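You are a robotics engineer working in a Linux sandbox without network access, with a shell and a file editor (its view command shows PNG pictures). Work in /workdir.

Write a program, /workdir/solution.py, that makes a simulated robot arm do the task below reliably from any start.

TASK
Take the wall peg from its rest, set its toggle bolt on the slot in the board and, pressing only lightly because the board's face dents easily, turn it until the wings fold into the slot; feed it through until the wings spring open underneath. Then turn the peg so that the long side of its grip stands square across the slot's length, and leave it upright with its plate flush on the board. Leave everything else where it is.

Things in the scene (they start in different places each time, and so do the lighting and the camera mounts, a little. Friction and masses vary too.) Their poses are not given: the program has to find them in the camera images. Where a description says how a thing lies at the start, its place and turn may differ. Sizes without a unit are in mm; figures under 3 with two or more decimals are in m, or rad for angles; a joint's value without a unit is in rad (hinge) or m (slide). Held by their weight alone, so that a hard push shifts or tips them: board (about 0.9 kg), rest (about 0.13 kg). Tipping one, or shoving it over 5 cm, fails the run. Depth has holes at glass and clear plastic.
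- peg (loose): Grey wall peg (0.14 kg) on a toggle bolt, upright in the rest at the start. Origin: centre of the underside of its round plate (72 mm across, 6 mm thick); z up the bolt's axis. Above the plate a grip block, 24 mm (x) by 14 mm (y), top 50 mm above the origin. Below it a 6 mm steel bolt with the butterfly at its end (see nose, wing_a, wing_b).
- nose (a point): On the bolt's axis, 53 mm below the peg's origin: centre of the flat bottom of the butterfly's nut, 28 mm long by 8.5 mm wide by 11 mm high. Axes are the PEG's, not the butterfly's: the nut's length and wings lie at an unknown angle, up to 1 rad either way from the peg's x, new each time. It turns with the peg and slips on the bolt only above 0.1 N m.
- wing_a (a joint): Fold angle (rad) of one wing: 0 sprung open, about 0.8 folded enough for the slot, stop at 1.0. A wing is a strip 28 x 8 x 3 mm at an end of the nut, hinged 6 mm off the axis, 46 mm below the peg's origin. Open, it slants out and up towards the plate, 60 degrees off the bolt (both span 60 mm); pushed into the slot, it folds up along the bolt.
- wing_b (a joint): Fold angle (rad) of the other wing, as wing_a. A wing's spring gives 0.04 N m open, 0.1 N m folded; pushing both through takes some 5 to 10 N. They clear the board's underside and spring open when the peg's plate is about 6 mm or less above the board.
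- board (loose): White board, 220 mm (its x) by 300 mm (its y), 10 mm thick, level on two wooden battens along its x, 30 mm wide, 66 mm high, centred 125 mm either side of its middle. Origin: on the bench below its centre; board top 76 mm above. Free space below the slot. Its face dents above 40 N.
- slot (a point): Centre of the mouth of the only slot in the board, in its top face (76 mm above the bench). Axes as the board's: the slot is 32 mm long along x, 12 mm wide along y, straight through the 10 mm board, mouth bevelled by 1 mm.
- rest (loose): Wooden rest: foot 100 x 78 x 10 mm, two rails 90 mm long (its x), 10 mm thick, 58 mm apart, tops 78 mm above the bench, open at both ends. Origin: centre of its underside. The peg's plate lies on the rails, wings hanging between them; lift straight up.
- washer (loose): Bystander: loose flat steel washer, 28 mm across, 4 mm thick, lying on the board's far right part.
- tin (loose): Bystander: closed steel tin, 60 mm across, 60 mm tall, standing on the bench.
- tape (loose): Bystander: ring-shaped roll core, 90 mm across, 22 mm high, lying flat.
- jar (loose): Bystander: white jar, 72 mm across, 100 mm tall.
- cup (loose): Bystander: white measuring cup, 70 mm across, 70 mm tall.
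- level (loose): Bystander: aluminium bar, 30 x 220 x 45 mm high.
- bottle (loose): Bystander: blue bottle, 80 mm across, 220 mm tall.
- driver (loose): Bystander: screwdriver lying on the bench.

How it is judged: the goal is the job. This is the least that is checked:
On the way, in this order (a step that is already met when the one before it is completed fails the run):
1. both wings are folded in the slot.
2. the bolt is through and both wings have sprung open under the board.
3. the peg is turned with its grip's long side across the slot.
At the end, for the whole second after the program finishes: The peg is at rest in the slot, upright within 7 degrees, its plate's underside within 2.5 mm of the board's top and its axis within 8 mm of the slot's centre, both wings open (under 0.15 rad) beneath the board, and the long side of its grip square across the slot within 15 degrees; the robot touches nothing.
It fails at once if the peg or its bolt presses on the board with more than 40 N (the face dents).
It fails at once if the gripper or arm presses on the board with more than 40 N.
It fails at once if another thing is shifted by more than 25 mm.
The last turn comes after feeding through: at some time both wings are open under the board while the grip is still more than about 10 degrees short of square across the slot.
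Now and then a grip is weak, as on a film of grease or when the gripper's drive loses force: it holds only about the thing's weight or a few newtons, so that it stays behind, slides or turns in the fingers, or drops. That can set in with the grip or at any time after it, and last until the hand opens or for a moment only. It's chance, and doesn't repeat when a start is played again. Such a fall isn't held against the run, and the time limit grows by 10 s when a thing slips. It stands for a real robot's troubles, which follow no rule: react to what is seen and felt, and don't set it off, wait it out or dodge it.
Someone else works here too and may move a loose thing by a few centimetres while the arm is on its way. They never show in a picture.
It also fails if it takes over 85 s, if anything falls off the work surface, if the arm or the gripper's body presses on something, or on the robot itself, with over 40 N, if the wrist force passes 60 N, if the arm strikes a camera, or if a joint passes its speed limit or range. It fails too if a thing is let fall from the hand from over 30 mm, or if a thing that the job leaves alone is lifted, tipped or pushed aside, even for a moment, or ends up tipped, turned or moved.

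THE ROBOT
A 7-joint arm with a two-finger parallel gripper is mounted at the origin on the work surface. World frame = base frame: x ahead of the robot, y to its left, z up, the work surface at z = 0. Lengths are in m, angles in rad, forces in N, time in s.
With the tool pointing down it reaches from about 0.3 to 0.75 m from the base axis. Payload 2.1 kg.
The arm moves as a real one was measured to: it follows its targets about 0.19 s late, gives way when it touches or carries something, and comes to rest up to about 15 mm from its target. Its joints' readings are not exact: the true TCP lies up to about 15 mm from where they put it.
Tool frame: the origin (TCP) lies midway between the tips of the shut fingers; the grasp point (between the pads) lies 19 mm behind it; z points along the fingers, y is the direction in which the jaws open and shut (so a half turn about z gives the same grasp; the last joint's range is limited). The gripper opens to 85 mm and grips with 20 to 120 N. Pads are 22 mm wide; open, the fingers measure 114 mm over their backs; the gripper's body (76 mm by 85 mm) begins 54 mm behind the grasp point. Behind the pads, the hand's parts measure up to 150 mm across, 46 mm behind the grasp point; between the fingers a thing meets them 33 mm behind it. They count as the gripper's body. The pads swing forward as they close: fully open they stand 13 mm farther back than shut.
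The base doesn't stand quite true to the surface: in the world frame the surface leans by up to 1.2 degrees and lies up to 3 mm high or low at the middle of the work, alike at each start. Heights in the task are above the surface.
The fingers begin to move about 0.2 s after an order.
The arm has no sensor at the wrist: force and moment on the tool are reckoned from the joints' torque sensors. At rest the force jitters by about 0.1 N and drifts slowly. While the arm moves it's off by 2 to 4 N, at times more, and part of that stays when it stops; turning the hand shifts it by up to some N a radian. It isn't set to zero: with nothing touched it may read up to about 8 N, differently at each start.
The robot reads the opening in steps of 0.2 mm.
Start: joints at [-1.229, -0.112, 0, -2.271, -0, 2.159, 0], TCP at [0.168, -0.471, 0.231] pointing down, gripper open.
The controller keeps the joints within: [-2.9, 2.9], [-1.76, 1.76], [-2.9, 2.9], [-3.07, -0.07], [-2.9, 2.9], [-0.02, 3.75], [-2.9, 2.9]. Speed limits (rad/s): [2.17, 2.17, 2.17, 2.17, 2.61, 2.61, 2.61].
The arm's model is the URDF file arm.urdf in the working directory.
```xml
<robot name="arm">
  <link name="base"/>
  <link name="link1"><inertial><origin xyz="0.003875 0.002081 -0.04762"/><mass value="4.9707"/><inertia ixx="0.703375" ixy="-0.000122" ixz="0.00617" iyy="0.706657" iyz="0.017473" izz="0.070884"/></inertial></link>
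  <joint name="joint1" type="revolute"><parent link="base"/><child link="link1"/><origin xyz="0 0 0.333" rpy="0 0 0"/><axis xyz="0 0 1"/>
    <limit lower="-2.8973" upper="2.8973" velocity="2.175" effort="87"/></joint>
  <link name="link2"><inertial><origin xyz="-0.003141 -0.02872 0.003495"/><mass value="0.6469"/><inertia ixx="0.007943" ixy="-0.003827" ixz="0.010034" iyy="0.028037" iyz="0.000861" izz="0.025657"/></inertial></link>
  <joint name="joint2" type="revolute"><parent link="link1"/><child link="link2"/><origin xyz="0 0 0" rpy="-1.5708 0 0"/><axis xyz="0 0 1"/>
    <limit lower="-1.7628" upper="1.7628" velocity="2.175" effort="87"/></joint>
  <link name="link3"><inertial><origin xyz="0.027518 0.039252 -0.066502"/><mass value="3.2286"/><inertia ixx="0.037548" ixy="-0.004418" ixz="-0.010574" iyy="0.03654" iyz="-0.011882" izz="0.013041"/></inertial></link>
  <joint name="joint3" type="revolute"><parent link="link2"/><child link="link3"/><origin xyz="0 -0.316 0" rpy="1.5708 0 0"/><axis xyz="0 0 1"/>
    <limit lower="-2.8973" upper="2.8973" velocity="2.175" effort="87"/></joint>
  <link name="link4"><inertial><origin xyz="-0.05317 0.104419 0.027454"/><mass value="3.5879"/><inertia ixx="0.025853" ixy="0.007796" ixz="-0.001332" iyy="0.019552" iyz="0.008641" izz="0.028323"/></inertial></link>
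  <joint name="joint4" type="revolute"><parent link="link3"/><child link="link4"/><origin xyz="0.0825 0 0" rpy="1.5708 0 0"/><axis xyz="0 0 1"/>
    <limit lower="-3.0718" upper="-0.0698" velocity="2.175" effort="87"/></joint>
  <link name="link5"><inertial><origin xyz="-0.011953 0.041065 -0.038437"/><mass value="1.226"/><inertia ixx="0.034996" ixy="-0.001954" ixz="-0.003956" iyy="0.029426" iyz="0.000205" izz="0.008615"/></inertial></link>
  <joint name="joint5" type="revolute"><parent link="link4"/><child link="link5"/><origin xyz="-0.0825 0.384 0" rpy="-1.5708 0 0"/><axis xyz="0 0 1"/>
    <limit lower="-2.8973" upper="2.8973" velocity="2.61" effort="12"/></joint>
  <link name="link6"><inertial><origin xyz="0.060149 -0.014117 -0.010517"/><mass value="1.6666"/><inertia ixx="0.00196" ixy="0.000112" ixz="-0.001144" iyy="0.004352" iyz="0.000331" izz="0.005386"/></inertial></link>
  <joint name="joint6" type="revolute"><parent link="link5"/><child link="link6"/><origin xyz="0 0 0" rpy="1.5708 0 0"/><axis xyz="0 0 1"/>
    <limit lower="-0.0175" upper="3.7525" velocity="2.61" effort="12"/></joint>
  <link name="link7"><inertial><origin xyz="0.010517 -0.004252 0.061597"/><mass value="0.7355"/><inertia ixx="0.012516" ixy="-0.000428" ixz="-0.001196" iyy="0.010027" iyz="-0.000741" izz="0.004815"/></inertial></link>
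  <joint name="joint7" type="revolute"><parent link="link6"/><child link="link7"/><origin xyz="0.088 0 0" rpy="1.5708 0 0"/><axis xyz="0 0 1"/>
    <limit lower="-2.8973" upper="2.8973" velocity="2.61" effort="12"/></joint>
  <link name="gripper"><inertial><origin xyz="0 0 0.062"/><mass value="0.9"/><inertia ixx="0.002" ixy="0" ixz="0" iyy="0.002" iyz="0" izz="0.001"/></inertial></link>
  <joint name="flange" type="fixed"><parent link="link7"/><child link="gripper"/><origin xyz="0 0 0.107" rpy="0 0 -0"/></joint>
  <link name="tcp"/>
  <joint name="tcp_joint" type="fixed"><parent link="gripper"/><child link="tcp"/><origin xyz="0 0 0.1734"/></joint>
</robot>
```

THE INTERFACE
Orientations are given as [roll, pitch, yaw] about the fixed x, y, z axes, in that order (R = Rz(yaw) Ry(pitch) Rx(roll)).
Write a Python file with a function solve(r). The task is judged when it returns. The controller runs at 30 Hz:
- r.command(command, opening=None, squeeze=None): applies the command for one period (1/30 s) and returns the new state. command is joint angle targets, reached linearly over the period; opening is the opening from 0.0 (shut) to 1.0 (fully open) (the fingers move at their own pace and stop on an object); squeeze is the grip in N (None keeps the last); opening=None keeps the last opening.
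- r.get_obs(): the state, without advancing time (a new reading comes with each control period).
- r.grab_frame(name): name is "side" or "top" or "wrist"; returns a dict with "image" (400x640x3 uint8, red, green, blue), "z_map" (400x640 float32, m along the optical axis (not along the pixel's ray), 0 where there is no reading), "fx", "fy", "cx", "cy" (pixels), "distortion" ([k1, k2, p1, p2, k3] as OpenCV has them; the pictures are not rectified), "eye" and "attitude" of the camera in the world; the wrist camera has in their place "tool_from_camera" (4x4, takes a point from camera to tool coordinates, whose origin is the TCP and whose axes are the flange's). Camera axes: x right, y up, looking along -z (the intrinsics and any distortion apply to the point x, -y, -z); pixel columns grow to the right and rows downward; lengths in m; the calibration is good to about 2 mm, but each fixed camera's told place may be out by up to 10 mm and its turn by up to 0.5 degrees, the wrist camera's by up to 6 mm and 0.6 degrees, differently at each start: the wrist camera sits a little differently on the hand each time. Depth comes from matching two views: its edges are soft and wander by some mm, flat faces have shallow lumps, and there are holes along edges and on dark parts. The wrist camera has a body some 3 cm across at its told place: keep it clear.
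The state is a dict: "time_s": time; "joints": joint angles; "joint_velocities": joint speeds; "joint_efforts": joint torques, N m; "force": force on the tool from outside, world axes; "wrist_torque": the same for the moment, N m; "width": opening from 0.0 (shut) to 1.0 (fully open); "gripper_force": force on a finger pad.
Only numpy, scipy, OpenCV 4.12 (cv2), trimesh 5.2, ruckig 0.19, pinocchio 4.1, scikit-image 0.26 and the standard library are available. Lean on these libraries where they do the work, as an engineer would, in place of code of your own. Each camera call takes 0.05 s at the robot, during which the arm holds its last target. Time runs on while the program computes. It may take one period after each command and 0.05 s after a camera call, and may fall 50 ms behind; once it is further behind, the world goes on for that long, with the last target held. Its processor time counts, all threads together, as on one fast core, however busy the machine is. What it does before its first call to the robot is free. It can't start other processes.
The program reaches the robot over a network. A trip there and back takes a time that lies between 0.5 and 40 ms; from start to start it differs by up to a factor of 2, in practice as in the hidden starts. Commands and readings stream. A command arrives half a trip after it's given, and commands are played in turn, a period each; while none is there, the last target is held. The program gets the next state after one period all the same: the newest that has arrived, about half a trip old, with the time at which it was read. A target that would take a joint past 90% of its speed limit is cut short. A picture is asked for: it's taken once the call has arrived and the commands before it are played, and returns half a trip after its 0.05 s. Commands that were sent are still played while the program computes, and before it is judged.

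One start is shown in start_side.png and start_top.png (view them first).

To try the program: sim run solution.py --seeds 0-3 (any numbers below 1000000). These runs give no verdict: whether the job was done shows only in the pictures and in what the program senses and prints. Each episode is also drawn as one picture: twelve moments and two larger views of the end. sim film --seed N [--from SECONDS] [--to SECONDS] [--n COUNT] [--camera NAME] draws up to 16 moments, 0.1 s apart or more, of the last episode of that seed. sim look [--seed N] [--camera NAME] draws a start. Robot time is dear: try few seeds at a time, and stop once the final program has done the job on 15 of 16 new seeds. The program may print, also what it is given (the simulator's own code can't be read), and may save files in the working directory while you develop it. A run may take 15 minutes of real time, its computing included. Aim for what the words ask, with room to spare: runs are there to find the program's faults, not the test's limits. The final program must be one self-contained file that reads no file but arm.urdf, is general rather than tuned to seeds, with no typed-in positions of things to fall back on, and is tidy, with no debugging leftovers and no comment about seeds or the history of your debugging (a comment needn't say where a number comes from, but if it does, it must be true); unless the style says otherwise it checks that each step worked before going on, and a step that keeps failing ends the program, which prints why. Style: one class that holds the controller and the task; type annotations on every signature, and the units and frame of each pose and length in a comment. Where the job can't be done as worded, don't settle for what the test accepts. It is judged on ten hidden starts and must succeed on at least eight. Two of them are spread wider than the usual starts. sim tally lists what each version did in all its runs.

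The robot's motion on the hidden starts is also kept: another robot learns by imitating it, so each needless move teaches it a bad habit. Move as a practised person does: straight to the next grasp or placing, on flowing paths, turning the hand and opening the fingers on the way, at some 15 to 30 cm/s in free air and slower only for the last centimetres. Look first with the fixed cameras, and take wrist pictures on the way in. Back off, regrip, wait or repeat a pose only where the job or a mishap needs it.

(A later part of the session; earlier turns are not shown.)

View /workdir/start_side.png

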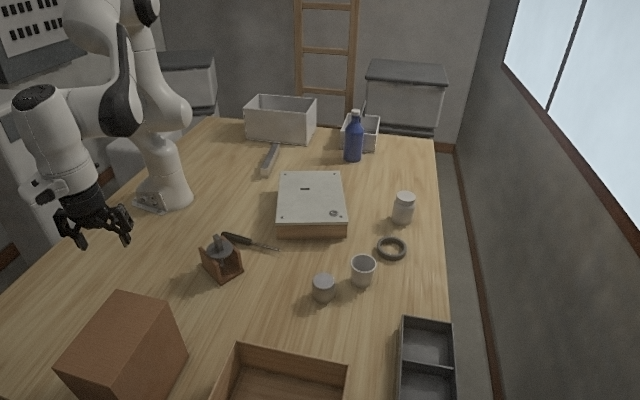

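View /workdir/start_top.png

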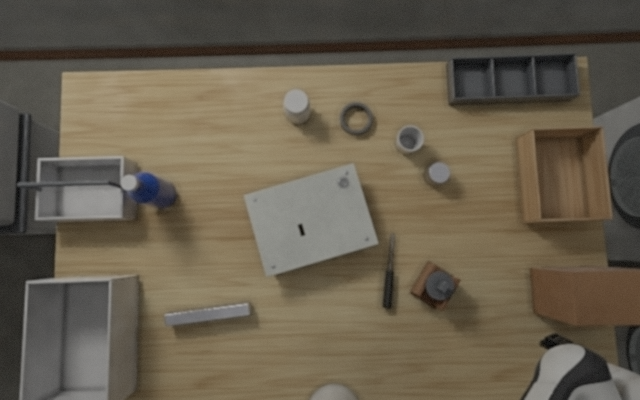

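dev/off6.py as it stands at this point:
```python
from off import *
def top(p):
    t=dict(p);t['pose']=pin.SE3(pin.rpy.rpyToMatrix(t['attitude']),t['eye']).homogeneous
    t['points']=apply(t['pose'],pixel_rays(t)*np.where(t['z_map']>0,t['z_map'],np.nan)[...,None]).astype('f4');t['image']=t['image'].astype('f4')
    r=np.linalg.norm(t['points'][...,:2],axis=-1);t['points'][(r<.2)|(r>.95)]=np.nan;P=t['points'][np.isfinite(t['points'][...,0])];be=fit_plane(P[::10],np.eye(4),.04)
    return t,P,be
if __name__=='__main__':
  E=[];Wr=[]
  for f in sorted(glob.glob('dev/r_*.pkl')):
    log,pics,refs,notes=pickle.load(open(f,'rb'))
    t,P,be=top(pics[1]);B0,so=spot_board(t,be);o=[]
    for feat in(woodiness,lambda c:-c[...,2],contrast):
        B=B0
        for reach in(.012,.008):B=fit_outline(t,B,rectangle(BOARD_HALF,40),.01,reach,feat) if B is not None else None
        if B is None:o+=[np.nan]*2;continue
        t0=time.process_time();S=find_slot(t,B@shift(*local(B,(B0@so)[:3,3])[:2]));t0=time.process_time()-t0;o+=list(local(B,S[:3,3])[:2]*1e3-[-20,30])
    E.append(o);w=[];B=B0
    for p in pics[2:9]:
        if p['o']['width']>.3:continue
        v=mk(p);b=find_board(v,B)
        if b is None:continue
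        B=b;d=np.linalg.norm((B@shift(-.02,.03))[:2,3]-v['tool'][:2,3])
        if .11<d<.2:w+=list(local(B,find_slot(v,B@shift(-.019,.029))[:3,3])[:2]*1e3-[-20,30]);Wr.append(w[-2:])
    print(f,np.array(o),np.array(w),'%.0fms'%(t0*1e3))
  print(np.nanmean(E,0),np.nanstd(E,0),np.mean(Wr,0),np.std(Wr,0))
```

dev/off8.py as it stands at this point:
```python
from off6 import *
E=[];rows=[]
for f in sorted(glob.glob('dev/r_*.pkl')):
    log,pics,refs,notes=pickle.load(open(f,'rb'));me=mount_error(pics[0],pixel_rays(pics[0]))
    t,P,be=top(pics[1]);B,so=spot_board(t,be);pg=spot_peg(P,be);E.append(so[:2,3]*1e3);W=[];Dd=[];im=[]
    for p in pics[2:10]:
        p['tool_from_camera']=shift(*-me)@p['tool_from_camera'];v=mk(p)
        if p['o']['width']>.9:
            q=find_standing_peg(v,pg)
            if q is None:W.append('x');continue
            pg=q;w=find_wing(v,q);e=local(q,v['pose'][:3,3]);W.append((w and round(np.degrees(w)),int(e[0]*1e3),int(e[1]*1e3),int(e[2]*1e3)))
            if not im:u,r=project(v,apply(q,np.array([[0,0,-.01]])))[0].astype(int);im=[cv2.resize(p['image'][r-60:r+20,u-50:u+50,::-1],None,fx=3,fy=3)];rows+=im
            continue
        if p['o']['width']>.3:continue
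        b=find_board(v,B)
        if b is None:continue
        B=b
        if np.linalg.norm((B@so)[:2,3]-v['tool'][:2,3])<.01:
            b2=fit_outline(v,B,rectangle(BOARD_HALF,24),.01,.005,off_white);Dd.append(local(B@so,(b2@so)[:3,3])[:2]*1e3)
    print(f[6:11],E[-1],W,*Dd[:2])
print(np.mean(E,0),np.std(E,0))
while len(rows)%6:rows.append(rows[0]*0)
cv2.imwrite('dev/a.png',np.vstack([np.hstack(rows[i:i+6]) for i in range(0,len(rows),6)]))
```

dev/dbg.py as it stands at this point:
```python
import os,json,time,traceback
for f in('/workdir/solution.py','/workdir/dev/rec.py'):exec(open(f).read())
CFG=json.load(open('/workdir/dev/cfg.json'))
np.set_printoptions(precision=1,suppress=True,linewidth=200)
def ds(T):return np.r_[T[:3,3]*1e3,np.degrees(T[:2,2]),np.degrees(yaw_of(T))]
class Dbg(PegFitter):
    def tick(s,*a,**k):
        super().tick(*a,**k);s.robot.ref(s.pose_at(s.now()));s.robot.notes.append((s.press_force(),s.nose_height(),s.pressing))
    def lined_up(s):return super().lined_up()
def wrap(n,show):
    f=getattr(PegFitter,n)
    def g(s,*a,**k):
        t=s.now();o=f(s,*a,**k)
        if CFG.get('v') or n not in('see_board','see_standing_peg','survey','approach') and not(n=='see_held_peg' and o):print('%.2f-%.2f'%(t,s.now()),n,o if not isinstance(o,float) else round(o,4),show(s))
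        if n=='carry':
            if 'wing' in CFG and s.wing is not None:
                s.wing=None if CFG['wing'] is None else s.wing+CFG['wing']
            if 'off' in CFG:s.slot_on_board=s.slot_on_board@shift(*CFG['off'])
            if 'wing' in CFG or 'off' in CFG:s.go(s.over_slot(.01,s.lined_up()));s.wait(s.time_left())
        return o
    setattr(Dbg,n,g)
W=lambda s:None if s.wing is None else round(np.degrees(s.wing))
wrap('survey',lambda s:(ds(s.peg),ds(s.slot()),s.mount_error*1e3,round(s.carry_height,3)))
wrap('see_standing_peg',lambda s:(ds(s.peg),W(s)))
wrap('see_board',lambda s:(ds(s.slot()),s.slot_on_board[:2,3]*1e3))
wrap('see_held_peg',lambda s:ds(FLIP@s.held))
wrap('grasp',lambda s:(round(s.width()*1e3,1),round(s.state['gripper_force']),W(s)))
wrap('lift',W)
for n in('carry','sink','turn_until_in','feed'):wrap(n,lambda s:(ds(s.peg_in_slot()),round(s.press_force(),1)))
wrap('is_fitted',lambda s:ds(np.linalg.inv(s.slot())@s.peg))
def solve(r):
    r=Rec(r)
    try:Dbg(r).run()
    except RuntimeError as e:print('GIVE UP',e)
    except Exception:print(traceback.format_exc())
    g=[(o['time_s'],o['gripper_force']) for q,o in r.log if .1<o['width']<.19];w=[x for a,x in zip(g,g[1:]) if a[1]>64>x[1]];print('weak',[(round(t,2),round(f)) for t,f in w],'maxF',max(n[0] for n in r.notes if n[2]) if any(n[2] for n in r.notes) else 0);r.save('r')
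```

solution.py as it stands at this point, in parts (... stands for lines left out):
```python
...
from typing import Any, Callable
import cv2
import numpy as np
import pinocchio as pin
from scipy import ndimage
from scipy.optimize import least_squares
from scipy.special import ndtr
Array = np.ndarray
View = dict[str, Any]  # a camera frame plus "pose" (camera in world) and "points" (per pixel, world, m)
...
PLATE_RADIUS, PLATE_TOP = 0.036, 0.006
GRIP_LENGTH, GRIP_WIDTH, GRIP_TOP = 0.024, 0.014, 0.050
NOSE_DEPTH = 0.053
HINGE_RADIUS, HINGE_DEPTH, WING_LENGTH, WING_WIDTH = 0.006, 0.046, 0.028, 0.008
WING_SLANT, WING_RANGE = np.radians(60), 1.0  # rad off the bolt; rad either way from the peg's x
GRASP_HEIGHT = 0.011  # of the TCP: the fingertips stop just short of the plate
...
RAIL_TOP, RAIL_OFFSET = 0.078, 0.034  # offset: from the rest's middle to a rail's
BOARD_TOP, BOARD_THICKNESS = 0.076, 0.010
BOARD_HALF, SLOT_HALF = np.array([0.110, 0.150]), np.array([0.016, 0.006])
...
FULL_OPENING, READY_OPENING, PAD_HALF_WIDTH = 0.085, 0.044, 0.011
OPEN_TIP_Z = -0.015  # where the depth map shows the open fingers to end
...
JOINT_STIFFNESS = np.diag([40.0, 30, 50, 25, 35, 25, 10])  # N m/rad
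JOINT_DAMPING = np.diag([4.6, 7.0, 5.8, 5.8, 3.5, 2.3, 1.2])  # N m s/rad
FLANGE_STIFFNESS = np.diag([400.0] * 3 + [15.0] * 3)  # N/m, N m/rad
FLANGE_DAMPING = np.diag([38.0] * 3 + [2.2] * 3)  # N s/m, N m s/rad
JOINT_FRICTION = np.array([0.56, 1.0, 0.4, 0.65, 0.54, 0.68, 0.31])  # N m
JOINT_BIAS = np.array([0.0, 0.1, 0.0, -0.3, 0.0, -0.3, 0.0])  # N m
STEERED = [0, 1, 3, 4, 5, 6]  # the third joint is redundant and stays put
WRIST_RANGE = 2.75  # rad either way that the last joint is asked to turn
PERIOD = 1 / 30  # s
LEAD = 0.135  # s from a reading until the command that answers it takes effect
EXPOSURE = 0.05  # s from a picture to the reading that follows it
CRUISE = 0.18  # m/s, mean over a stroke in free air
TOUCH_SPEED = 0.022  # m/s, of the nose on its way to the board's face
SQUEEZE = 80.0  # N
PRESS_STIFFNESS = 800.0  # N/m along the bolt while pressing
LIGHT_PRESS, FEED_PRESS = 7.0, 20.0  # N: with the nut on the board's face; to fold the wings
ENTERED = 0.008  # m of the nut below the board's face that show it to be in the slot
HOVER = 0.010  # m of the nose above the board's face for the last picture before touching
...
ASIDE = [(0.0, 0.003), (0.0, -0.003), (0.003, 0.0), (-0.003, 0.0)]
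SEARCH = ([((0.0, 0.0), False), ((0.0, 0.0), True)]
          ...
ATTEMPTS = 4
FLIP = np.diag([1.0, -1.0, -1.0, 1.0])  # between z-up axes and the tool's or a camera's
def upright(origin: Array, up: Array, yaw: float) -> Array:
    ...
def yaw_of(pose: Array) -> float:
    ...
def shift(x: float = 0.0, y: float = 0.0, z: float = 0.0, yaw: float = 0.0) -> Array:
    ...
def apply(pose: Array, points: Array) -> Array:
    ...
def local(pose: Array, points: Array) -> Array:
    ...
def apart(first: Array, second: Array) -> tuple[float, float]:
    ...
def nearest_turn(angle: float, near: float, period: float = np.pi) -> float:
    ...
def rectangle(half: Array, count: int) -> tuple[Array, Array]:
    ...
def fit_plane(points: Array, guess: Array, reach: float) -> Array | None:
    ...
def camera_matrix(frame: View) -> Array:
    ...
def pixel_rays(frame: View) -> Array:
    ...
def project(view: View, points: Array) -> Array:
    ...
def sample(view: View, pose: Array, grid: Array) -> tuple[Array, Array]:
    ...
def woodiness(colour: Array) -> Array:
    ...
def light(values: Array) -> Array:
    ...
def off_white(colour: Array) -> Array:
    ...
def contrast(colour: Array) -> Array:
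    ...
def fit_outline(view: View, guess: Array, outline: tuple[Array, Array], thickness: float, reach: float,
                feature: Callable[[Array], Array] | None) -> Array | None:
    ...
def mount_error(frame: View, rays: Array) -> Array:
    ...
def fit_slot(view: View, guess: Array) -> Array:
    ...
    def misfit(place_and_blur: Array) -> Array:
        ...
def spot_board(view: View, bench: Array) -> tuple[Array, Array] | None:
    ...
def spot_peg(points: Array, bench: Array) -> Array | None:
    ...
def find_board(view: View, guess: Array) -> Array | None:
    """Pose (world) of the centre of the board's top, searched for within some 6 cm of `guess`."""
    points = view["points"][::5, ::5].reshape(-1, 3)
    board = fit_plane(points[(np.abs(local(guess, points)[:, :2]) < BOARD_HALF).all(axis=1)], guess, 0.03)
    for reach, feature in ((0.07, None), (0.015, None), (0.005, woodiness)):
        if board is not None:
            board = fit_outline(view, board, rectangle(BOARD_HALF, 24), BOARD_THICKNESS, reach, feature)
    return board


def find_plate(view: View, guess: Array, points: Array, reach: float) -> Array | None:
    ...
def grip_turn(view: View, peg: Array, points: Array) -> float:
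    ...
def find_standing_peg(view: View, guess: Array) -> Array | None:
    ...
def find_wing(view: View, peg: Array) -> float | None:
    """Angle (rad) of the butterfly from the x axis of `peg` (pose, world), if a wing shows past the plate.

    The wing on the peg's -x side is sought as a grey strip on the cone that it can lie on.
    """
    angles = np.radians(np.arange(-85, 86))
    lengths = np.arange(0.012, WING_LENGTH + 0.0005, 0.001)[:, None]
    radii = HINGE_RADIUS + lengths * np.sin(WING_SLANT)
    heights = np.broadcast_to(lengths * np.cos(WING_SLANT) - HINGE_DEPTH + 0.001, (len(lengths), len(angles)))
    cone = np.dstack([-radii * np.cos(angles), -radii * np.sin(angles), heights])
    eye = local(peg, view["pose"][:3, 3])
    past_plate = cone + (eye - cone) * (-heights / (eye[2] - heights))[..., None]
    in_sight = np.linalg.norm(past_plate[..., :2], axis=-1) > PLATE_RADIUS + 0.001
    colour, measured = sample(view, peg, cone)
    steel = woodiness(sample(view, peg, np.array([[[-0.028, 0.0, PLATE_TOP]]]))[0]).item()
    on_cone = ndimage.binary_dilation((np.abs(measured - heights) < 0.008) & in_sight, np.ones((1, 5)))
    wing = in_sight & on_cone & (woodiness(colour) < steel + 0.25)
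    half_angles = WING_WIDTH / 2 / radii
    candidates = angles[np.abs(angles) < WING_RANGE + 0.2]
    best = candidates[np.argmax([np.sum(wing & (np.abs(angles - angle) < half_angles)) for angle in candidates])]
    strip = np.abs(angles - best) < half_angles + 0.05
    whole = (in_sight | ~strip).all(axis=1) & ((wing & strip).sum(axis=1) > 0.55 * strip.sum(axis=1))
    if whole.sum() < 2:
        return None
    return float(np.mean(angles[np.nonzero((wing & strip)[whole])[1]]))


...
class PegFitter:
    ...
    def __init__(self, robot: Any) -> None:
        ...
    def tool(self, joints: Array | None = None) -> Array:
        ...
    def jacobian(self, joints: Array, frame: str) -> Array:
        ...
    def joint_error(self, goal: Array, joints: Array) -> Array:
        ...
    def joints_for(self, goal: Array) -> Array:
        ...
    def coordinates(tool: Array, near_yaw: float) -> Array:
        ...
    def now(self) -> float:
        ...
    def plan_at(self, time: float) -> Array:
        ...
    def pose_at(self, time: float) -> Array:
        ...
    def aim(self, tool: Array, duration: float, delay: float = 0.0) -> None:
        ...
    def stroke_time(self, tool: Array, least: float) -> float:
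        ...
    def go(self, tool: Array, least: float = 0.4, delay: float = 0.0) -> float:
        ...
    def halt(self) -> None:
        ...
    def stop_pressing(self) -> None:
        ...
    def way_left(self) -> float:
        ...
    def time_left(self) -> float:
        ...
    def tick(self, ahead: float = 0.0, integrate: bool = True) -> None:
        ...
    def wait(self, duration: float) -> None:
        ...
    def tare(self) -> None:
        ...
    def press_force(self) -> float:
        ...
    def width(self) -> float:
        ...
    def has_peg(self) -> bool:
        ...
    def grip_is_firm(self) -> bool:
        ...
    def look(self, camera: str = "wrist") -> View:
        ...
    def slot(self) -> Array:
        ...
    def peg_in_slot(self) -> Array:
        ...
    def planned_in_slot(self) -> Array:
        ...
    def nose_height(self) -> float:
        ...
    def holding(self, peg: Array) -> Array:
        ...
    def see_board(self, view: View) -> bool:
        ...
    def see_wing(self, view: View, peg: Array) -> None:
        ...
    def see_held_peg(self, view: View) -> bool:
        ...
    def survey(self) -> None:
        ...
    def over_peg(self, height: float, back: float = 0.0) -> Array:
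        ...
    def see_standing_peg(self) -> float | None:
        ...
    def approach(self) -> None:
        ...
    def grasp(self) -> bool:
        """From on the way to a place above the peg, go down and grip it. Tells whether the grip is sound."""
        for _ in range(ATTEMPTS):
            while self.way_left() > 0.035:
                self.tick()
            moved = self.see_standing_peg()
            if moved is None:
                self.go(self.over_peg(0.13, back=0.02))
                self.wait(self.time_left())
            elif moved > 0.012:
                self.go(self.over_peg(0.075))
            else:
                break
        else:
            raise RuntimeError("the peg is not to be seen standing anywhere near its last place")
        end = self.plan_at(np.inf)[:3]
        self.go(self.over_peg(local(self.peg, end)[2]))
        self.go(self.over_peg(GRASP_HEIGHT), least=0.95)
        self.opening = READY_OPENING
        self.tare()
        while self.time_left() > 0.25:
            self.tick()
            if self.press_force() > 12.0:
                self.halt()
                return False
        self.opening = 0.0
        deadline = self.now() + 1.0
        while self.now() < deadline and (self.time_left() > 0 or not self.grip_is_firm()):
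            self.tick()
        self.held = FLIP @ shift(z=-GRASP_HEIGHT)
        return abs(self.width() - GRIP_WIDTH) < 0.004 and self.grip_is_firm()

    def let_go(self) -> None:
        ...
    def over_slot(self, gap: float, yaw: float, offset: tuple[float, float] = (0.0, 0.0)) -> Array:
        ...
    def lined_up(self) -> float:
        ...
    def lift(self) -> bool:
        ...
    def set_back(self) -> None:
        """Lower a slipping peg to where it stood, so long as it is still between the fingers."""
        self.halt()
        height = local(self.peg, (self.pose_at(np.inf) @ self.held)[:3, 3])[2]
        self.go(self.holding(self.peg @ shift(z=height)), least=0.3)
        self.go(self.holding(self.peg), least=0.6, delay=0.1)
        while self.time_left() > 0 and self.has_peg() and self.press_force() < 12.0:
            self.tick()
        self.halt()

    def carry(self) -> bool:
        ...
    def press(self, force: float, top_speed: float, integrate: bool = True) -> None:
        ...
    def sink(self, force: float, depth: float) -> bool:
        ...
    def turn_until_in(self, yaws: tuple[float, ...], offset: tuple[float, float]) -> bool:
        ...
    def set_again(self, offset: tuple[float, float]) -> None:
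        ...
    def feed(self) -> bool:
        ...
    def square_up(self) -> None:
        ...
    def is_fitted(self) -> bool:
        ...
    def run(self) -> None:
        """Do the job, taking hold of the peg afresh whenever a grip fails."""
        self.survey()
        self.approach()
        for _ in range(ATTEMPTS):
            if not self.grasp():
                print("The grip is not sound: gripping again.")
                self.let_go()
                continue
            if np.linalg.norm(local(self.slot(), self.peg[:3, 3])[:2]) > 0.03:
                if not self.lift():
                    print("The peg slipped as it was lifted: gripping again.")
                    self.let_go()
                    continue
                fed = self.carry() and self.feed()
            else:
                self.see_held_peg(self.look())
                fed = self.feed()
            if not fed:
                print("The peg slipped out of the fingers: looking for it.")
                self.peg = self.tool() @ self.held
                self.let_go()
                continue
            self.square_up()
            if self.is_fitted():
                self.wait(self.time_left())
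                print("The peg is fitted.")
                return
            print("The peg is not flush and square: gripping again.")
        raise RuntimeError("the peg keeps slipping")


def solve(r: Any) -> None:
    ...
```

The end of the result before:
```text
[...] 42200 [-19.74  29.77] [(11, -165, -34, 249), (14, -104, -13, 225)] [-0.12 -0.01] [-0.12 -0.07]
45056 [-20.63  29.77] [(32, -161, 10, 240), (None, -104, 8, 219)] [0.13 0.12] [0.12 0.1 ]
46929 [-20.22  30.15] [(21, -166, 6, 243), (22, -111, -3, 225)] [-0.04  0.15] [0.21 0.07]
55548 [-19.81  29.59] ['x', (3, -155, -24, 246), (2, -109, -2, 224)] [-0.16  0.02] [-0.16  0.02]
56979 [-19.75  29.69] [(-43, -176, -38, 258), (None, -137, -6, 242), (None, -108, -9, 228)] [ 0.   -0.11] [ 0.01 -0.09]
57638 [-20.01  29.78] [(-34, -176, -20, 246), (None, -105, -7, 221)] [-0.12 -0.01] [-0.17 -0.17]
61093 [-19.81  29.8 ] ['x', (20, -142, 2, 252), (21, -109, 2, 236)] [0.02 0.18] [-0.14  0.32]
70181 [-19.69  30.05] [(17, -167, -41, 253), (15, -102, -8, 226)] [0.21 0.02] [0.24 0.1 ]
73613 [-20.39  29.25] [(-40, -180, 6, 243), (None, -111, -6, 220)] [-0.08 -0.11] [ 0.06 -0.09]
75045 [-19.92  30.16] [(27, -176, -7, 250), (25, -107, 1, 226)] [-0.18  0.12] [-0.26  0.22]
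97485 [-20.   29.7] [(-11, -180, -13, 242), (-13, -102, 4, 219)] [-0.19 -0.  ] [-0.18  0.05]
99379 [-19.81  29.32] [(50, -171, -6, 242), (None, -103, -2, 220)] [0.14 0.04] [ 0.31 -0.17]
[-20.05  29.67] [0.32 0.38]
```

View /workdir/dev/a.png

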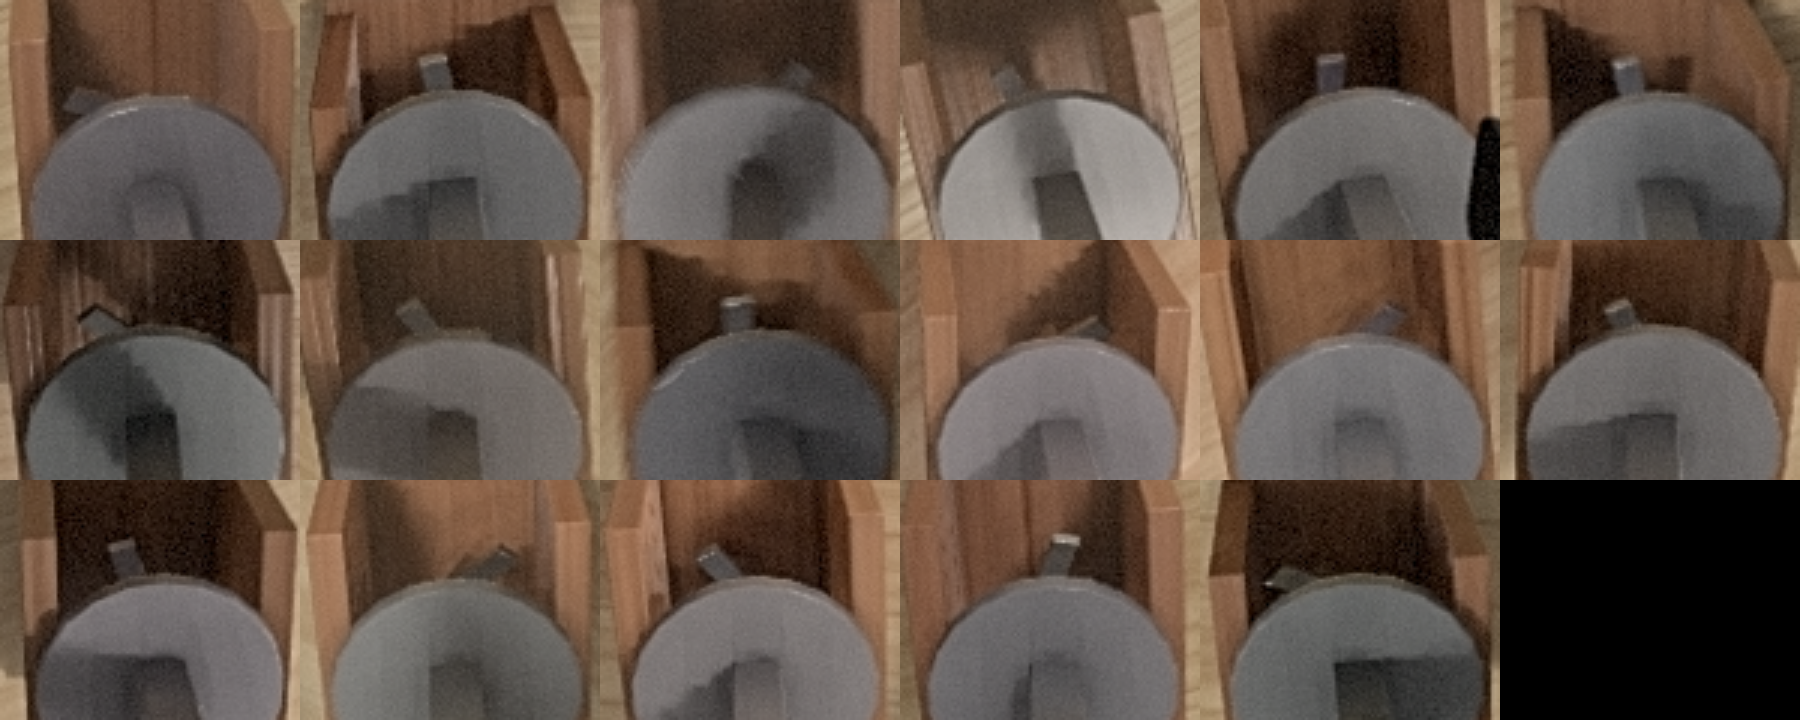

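```bash
cd /workdir; python - <<'E'
s=open('solution.py').read()
def rep(a,b):
    global s
    assert s.count(a)==1,a
    s=s.replace(a,b)
rep("(0.005, woodiness)","(0.005, off_white)")
rep("> 0.55 * strip","> 0.45 * strip")
rep('''                self.peg = self.tool() @ self.held
''','''                self.halt()
                self.peg = self.tool() @ self.held
''')
open('solution.py','w').write(s)
E
cat > dev/off9.py <<'E'
from off6 import *
g=np.random.default_rng(0);R={}
for f in sorted(glob.glob('dev/r_*.pkl')):
    log,pics,refs,notes=pickle.load(open(f,'rb'))
    t,P,be=top(pics[1]);B,so=spot_board(t,be);pg=spot_peg(P,be)
    for p in pics[2:9]:
        v=mk(p)
        if p['o']['width']>.9:
            q=find_standing_peg(v,pg)
            if q is None:continue
            fn,k=find_standing_peg,'peg'
        elif p['o']['width']<.3:
            q=find_board(v,B)
            if q is None:continue
            B=q;d=np.linalg.norm((B@so)[:2,3]-v['tool'][:2,3])
            if d>.2:continue
            fn,k=find_board,'board far' if d>.03 else 'board near'
        for D in(.03,.05,.07):
            for i in range(3):
                a=g.uniform(0,6.3);r=fn(v,q@shift(D*np.cos(a),D*np.sin(a),g.uniform(-.015,.015),g.uniform(-.3,.3)))
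                R.setdefault((k,D),[]).append(1 if r is None else 0 if apart(r,q)[0]<.0015 and abs(yaw_of(r)-yaw_of(q))<.07 else 2)
for k,x in sorted(R.items()):print(k,np.bincount(x,minlength=3))
E
OMP_NUM_THREADS=1 python dev/off9.py
```

```text
('board far', 0.03) [100   2   0]
('board far', 0.05) [99  3  0]
('board far', 0.07) [90 12  0]
('board near', 0.03) [87  0  0]
('board near', 0.05) [87  0  0]
('board near', 0.07) [83  4  0]
('peg', 0.03) [105   0   3]
('peg', 0.05) [107   0   1]
('peg', 0.07) [106   0   2]
```

```bash
cd /workdir; python - <<'E'
d=open('dev/dbg.py').read()
d=d.replace("    def tick(s,*a,**k):\n        super().tick(*a,**k);","""    slack=0
    def survey2(s):
        s.peg=s.peg@shift(*CFG['peg']);s.board=s.board@shift(*CFG['board'])
    def tick(s,*a,**k):
        keep=s.opening
        if 'slack' in CFG and s.slack==0 and s.opening==0 and s.has_peg() and eval(CFG['slack']):s.slack=1;print('slack on',s.now())
        if s.slack==1 and s.opening>0:s.slack=2
        if s.slack==1:s.opening=CFG['w']
        super().tick(*a,**k);s.opening=keep;""")
d=d.replace("        if n=='carry':","        if n=='survey' and 'peg' in CFG:s.survey2()\n        if n=='carry':")
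open('dev/dbg.py','w').write(d)
E
echo '{"v":1,"slack":"s.pressing and s.nose_height()<-.003","w":0.0142,"peg":[-0.03,0.03,0,0.2],"board":[0.03,0.03,0,0.1]}' > dev/cfg.json; sim run dev/dbg.py --seeds 17; echo '{"v":1,"slack":"s.pressing and s.nose_height()<-.052","w":0.021,"peg":[0.03,-0.03,0,-0.2],"board":[-0.03,-0.03,0,-0.1]}' > dev/cfg.json; sim run dev/dbg.py --seeds 18
```

```text
seed 17: ran (17.55 s, 0.07 s of it while the program computed)
  peaks (forces smoothed over 0.04 s; joint_speed as a share of its limit): {'wrist_N': 7.01, 'joint_speed': 0.71}
  printed:
    0.00-0.28 survey None (array([ 525.6, -304.6,   73.6,   -0.2,   -0.5,   10. ]), array([557.8,  40.1,  74.7,  -0.2,  -0.5,  -5.3]), array([-3.6,  1.4, -4.4]), np.float64(0.117))
    1.68-1.80 see_standing_peg 0.0684 (array([ 539.8, -326.9,   83.6,   -1.1,    0.6,   10.4]), 14)
    2.33-2.45 see_standing_peg 0.0013 (array([ 539.3, -327.9,   83.1,   -1.2,    0.6,    9.4]), 14)
    2.17-3.78 grasp True (13.0, 78, 14)
    3.78-4.88 lift False 14
    The peg slipped as it was lifted: gripping again.
    6.02-6.13 see_standing_peg 0.0013 (array([ 539.4, -329.1,   83. ,   -1.3,    0.7,    9.4]), 14)
    6.02-7.47 grasp True (13.0, 78, 14)
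    8.18-8.18 see_held_peg True [ -0.5   0.3 -11.3  -0.1  -0.2  -0. ]
    7.47-8.18 lift True 12
    9.47-9.47 see_held_peg True [ -0.5   0.3 -11.3  -0.1  -0.3   0. ]
    9.47-9.47 see_board True (array([579. ,  24. ,  82.6,  -1.9,   0. ,  -6. ]), array([-20. ,  30.3]))
    10.42-10.42 see_held_peg True [ -0.4   0.2 -11.3  -0.4  -0.3  -0. ]
    10.42-10.42 see_board True (array([579. ,  24.6,  82.7,  -2. ,  -0.1,  -6. ]), array([-20. ,  30.3]))
    8.18-10.42 carry True (array([  1. ,   4.4,  65.7,   0.1,  -0. , -11.3]), -1.5)
    slack on 11.2167
    10.42-11.48 sink True (array([ -0.4,  -0.2,  44.4,  -0. ,   0. , -11.7]), -0.1)
    11.48-13.48 sink True (array([ -2.2,  -0.3,   0.2,  -0. ,  -0. , -11.7]), 1.3)
    13.60-13.60 see_board True (array([577.9,  25.4,  82.7,  -2. ,  -0.2,  -5.9]), array([-20. ,  30.3]))
    13.60-13.60 see_held_peg False [-10.1  -0.1 -10.8  -0.3  -0.3   0. ]
    10.42-13.60 feed True (array([-10.5,   0.7,  -0.6,   0. ,  -0. , -11.7]), 1.1)
    16.07-16.18 see_standing_peg 0.0029 (array([580.3,  23.8,  83.1,  -2.2,   0.2, -96.9]), 12)
    16.07-16.18 is_fitted True [  2.5  -1.3   0.4  -0.3   0.3 -91. ]
    The peg is fitted.
    weak [(4.02, 33), (11.48, 0)] maxF 8.622235043434943
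    saved /workdir/dev/r_88030.pkl
seed 17 drawn, picture: /workdir/pics/film_28_17.png
1 run
seed 18: ran (17.48 s, 0.17 s of it while the program computed)
  peaks (forces smoothed over 0.04 s; joint_speed as a share of its limit): {'wrist_N': 7.0, 'joint_speed': 0.73}
  printed:
    0.00-0.40 survey None (array([ 447.2, -297.7,   68. ,   -0.4,   -0.6,  -17. ]), array([637.4, 308.6,  73.6,  -0.4,  -0.6, -16.9]), array([ 2.8, -0.5, -5.6]), np.float64(0.117))
    1.67-1.77 see_standing_peg 0.0309 (array([ 448.4, -315.3,   82.4,   -1.2,    0.9,  -12.5]), 20)
    1.88-1.98 see_standing_peg 0.0009 (array([ 448.8, -315.9,   81.9,   -1.2,    0.9,  -12.5]), 20)
    1.77-3.32 grasp True (13.0, 78, 20)
    4.03-4.03 see_held_peg True [ -2.1   0.2 -11.6  -0.2   0.    0. ]
    3.32-4.03 lift True 19
    6.31-6.31 see_held_peg True [ -1.9   0.1 -11.6  -0.3  -0.1  -0. ]
    6.31-6.31 see_board True (array([649.4, 301.7,  87.5,  -2.1,  -0.3, -17.5]), array([-20.2,  28.9]))
    7.26-7.26 see_held_peg True [ -1.9   0.2 -11.7  -0.3  -0.1  -0. ]
    7.26-7.26 see_board True (array([648.2, 300.2,  86.2,  -2.2,  -0.3, -17.3]), array([-20.2,  28.9]))
    4.03-7.26 carry True (array([ -4.6,  -0.4,  67.9,   0.5,  -0.2, -20.1]), 0.2)
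    7.26-8.29 sink True (array([ -1.1,  -0.2,  44.7,   0.1,   0. , -19.2]), 0.6)
    slack on 10.0583
    8.29-10.09 sink True (array([ -1.8,  -1. ,   0.3,   0. ,   0.1, -19.2]), 1.0)
    10.20-10.20 see_board True (array([645.4, 300.3,  86. ,  -2.2,  -0.3, -17.3]), array([-20.2,  28.9]))
    10.20-10.20 see_held_peg True [ -1.7   0.7 -11.6  -0.4  -0.   -0. ]
    7.26-10.20 feed True (array([  1.5,   0.4,   0.2,  -0.2,   0.1, -19.2]), 1.5)
    12.23-12.34 see_standing_peg 0.0033 (array([647.4, 297.7,  86.7,  -2.2,  -0.2, -90.3]), 19)
    12.23-12.34 is_fitted False [  2.7  -1.9   0.6  -0.    0.1 -73. ]
    The peg is not flush and square: gripping again.
    12.34-12.45 see_standing_peg 0.0001 (array([647.4, 297.6,  86.6,  -2.2,  -0.2, -89.3]), 19)
    12.34-13.78 grasp True (13.0, 78, 19)
    13.90-13.90 see_held_peg True [ -0.7   0.2 -11.9  -0.2  -0.    0. ]
    13.90-13.90 sink True (array([  3. ,  -1.4,   0.1,  -0.1,   0.3, -72.1]), -0.5)
    13.90-13.90 sink True (array([  3. ,  -1.4,   0.1,  -0.1,   0.3, -72.1]), -0.5)
    14.02-14.02 see_board True (array([645.6, 300.4,  86.1,  -2.2,  -0.2, -17.3]), array([-20.2,  28.9]))
    14.02-14.02 see_held_peg True [ -0.8   0.2 -11.9  -0.2   0.   -0. ]
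    13.90-14.02 feed True (array([  2.9,  -1.5,   0. ,  -0.1,   0.2, -72.1]), 0.3)
    15.98-16.09 see_standing_peg 0.0025 (array([ 647.9,  299.7,   87. ,   -2.2,   -0.2, -107.3]), 19)
    15.98-16.09 is_fitted True [  2.4   0.    0.8  -0.    0.  -90. ]
    The peg is fitted.
    weak [(10.3, 0), (15.12, 35)] maxF 8.66147821106666
    saved /workdir/dev/r_16773.pkl
seed 18 drawn, picture: /workdir/pics/film_29_18.png
1 run
```

```bash
cd /workdir; cat > dev/off10.py <<'E'
from off6 import *
ims=[]
for f in sorted(glob.glob('dev/r_*.pkl')):
    log,pics,refs,notes=pickle.load(open(f,'rb'));me=mount_error(pics[0],pixel_rays(pics[0]));o=[];H=FLIP@shift(z=-.011)
    for p in pics[2:]:
        if p['o']['width']>.3:continue
        p['tool_from_camera']=shift(*-me)@p['tool_from_camera'];v=mk(p)
        s=PegFitter.__new__(PegFitter);s.held=H;ok=s.see_held_peg(v);o.append((ok,ds(FLIP@s.held)[:5]));H=s.held
        if not ok:ims.append(cv2.resize(p['image'][170:330,240:420,::-1],None,fx=3,fy=3))
    print(f[6:11],*o[-2:])
cv2.imwrite('dev/a.png',np.hstack(ims[:4]))
E
python dev/off10.py
```

View /workdir/dev/a.png

```text
02436 (np.True_, array([ -1.68,  -0.09, -12.29,  -0.12,   0.11])) (np.True_, array([ -2.1 ,  -0.02, -12.28,  -0.48,   0.01]))
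11368 (np.True_, array([ -1.3 ,  -0.28, -11.68,  -0.29,   0.18])) (np.True_, array([ -1.04,  -0.73, -11.62,  -0.44,   0.21]))
15860 (np.True_, array([ -2.74,   0.04, -12.4 ,  -0.2 ,   0.12])) (np.True_, array([ -3.07,   0.09, -12.38,  -0.42,   0.12]))
16773 (np.True_, array([ -0.74,   0.14, -11.91,  -0.15,   0.  ])) (np.True_, array([ -0.81,   0.19, -11.89,  -0.25,   0.05]))
25756 (np.True_, array([ -2.14,  -0.11, -11.97,  -0.41,   0.13])) (np.True_, array([ -2.64,  -0.04, -12.01,  -0.07,  -0.02]))
29083 (np.True_, array([ -0.89,  -0.05, -12.4 ,  -0.22,  -0.12])) (np.True_, array([ -0.87,  -0.42, -12.36,  -0.38,  -0.2 ]))
42200 (np.True_, array([ -1.31,   0.35, -11.98,  -0.56,  -0.17])) (np.True_, array([ -1.35,   0.68, -12.01,  -0.55,  -0.24]))
45056 (np.True_, array([ -1.12,  -0.03, -11.51,  -0.15,  -0.08])) (np.True_, array([ -1.68,  -0.22, -11.55,  -0.11,  -0.08]))
46929 (np.True_, array([  0.9 ,   0.16, -11.57,  -0.21,  -0.1 ])) (np.True_, array([  0.68,   0.07, -11.5 ,  -0.47,  -0.18]))
55548 (np.True_, array([ -2.26,   0.52, -11.86,  -0.18,  -0.42])) (np.True_, array([ -2.11,   0.76, -11.85,  -0.14,  -0.45]))
56979 (np.True_, array([ -2.66,   0.42, -11.79,  -0.11,  -0.2 ])) (np.True_, array([ -3.08,   0.22, -11.68,  -0.35,  -0.25]))
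57638 (np.True_, array([ -1.57,  -0.12, -11.94,  -0.12,   0.11])) (np.True_, array([ -1.73,  -0.23, -11.96,  -0.14,   0.07]))
61093 (np.True_, array([ -1.39,   0.26, -12.13,  -0.18,  -0.26])) (np.True_, array([ -1.7 ,  -0.13, -12.12,  -0.23,  -0.27]))
70181 (np.True_, array([ -2.9 ,  -0.11, -11.49,  -0.25,   0.01])) (False, array([ -2.9 ,  -0.11, -11.49,  -0.25,   0.01]))
73613 (np.True_, array([ -0.49,   0.31, -11.52,  -0.36,  -0.25])) (np.True_, array([ -0.13,   0.87, -11.58,  -0.23,  -0.28]))
75045 (np.True_, array([ -0.71,  -0.21, -11.51,  -0.27,   0.17])) (np.True_, array([ -0.9 ,  -0.22, -11.5 ,  -0.22,   0.1 ]))
88030 (np.True_, array([ -0.43,   0.2 , -11.28,  -0.38,  -0.27])) (False, array([-10.06,  -0.09, -10.76,  -0.29,  -0.3 ]))
97485 (np.True_, array([ -1.65,  -0.06, -11.49,  -0.26,   0.08])) (np.True_, array([ -1.72,  -0.48, -11.41,  -0.39,   0.11]))
99379 (np.True_, array([ -1.82,  -0.12, -12.32,  -0.33,   0.19])) (np.True_, array([ -1.67,   0.33, -12.34,  -0.41,   0.22]))
```

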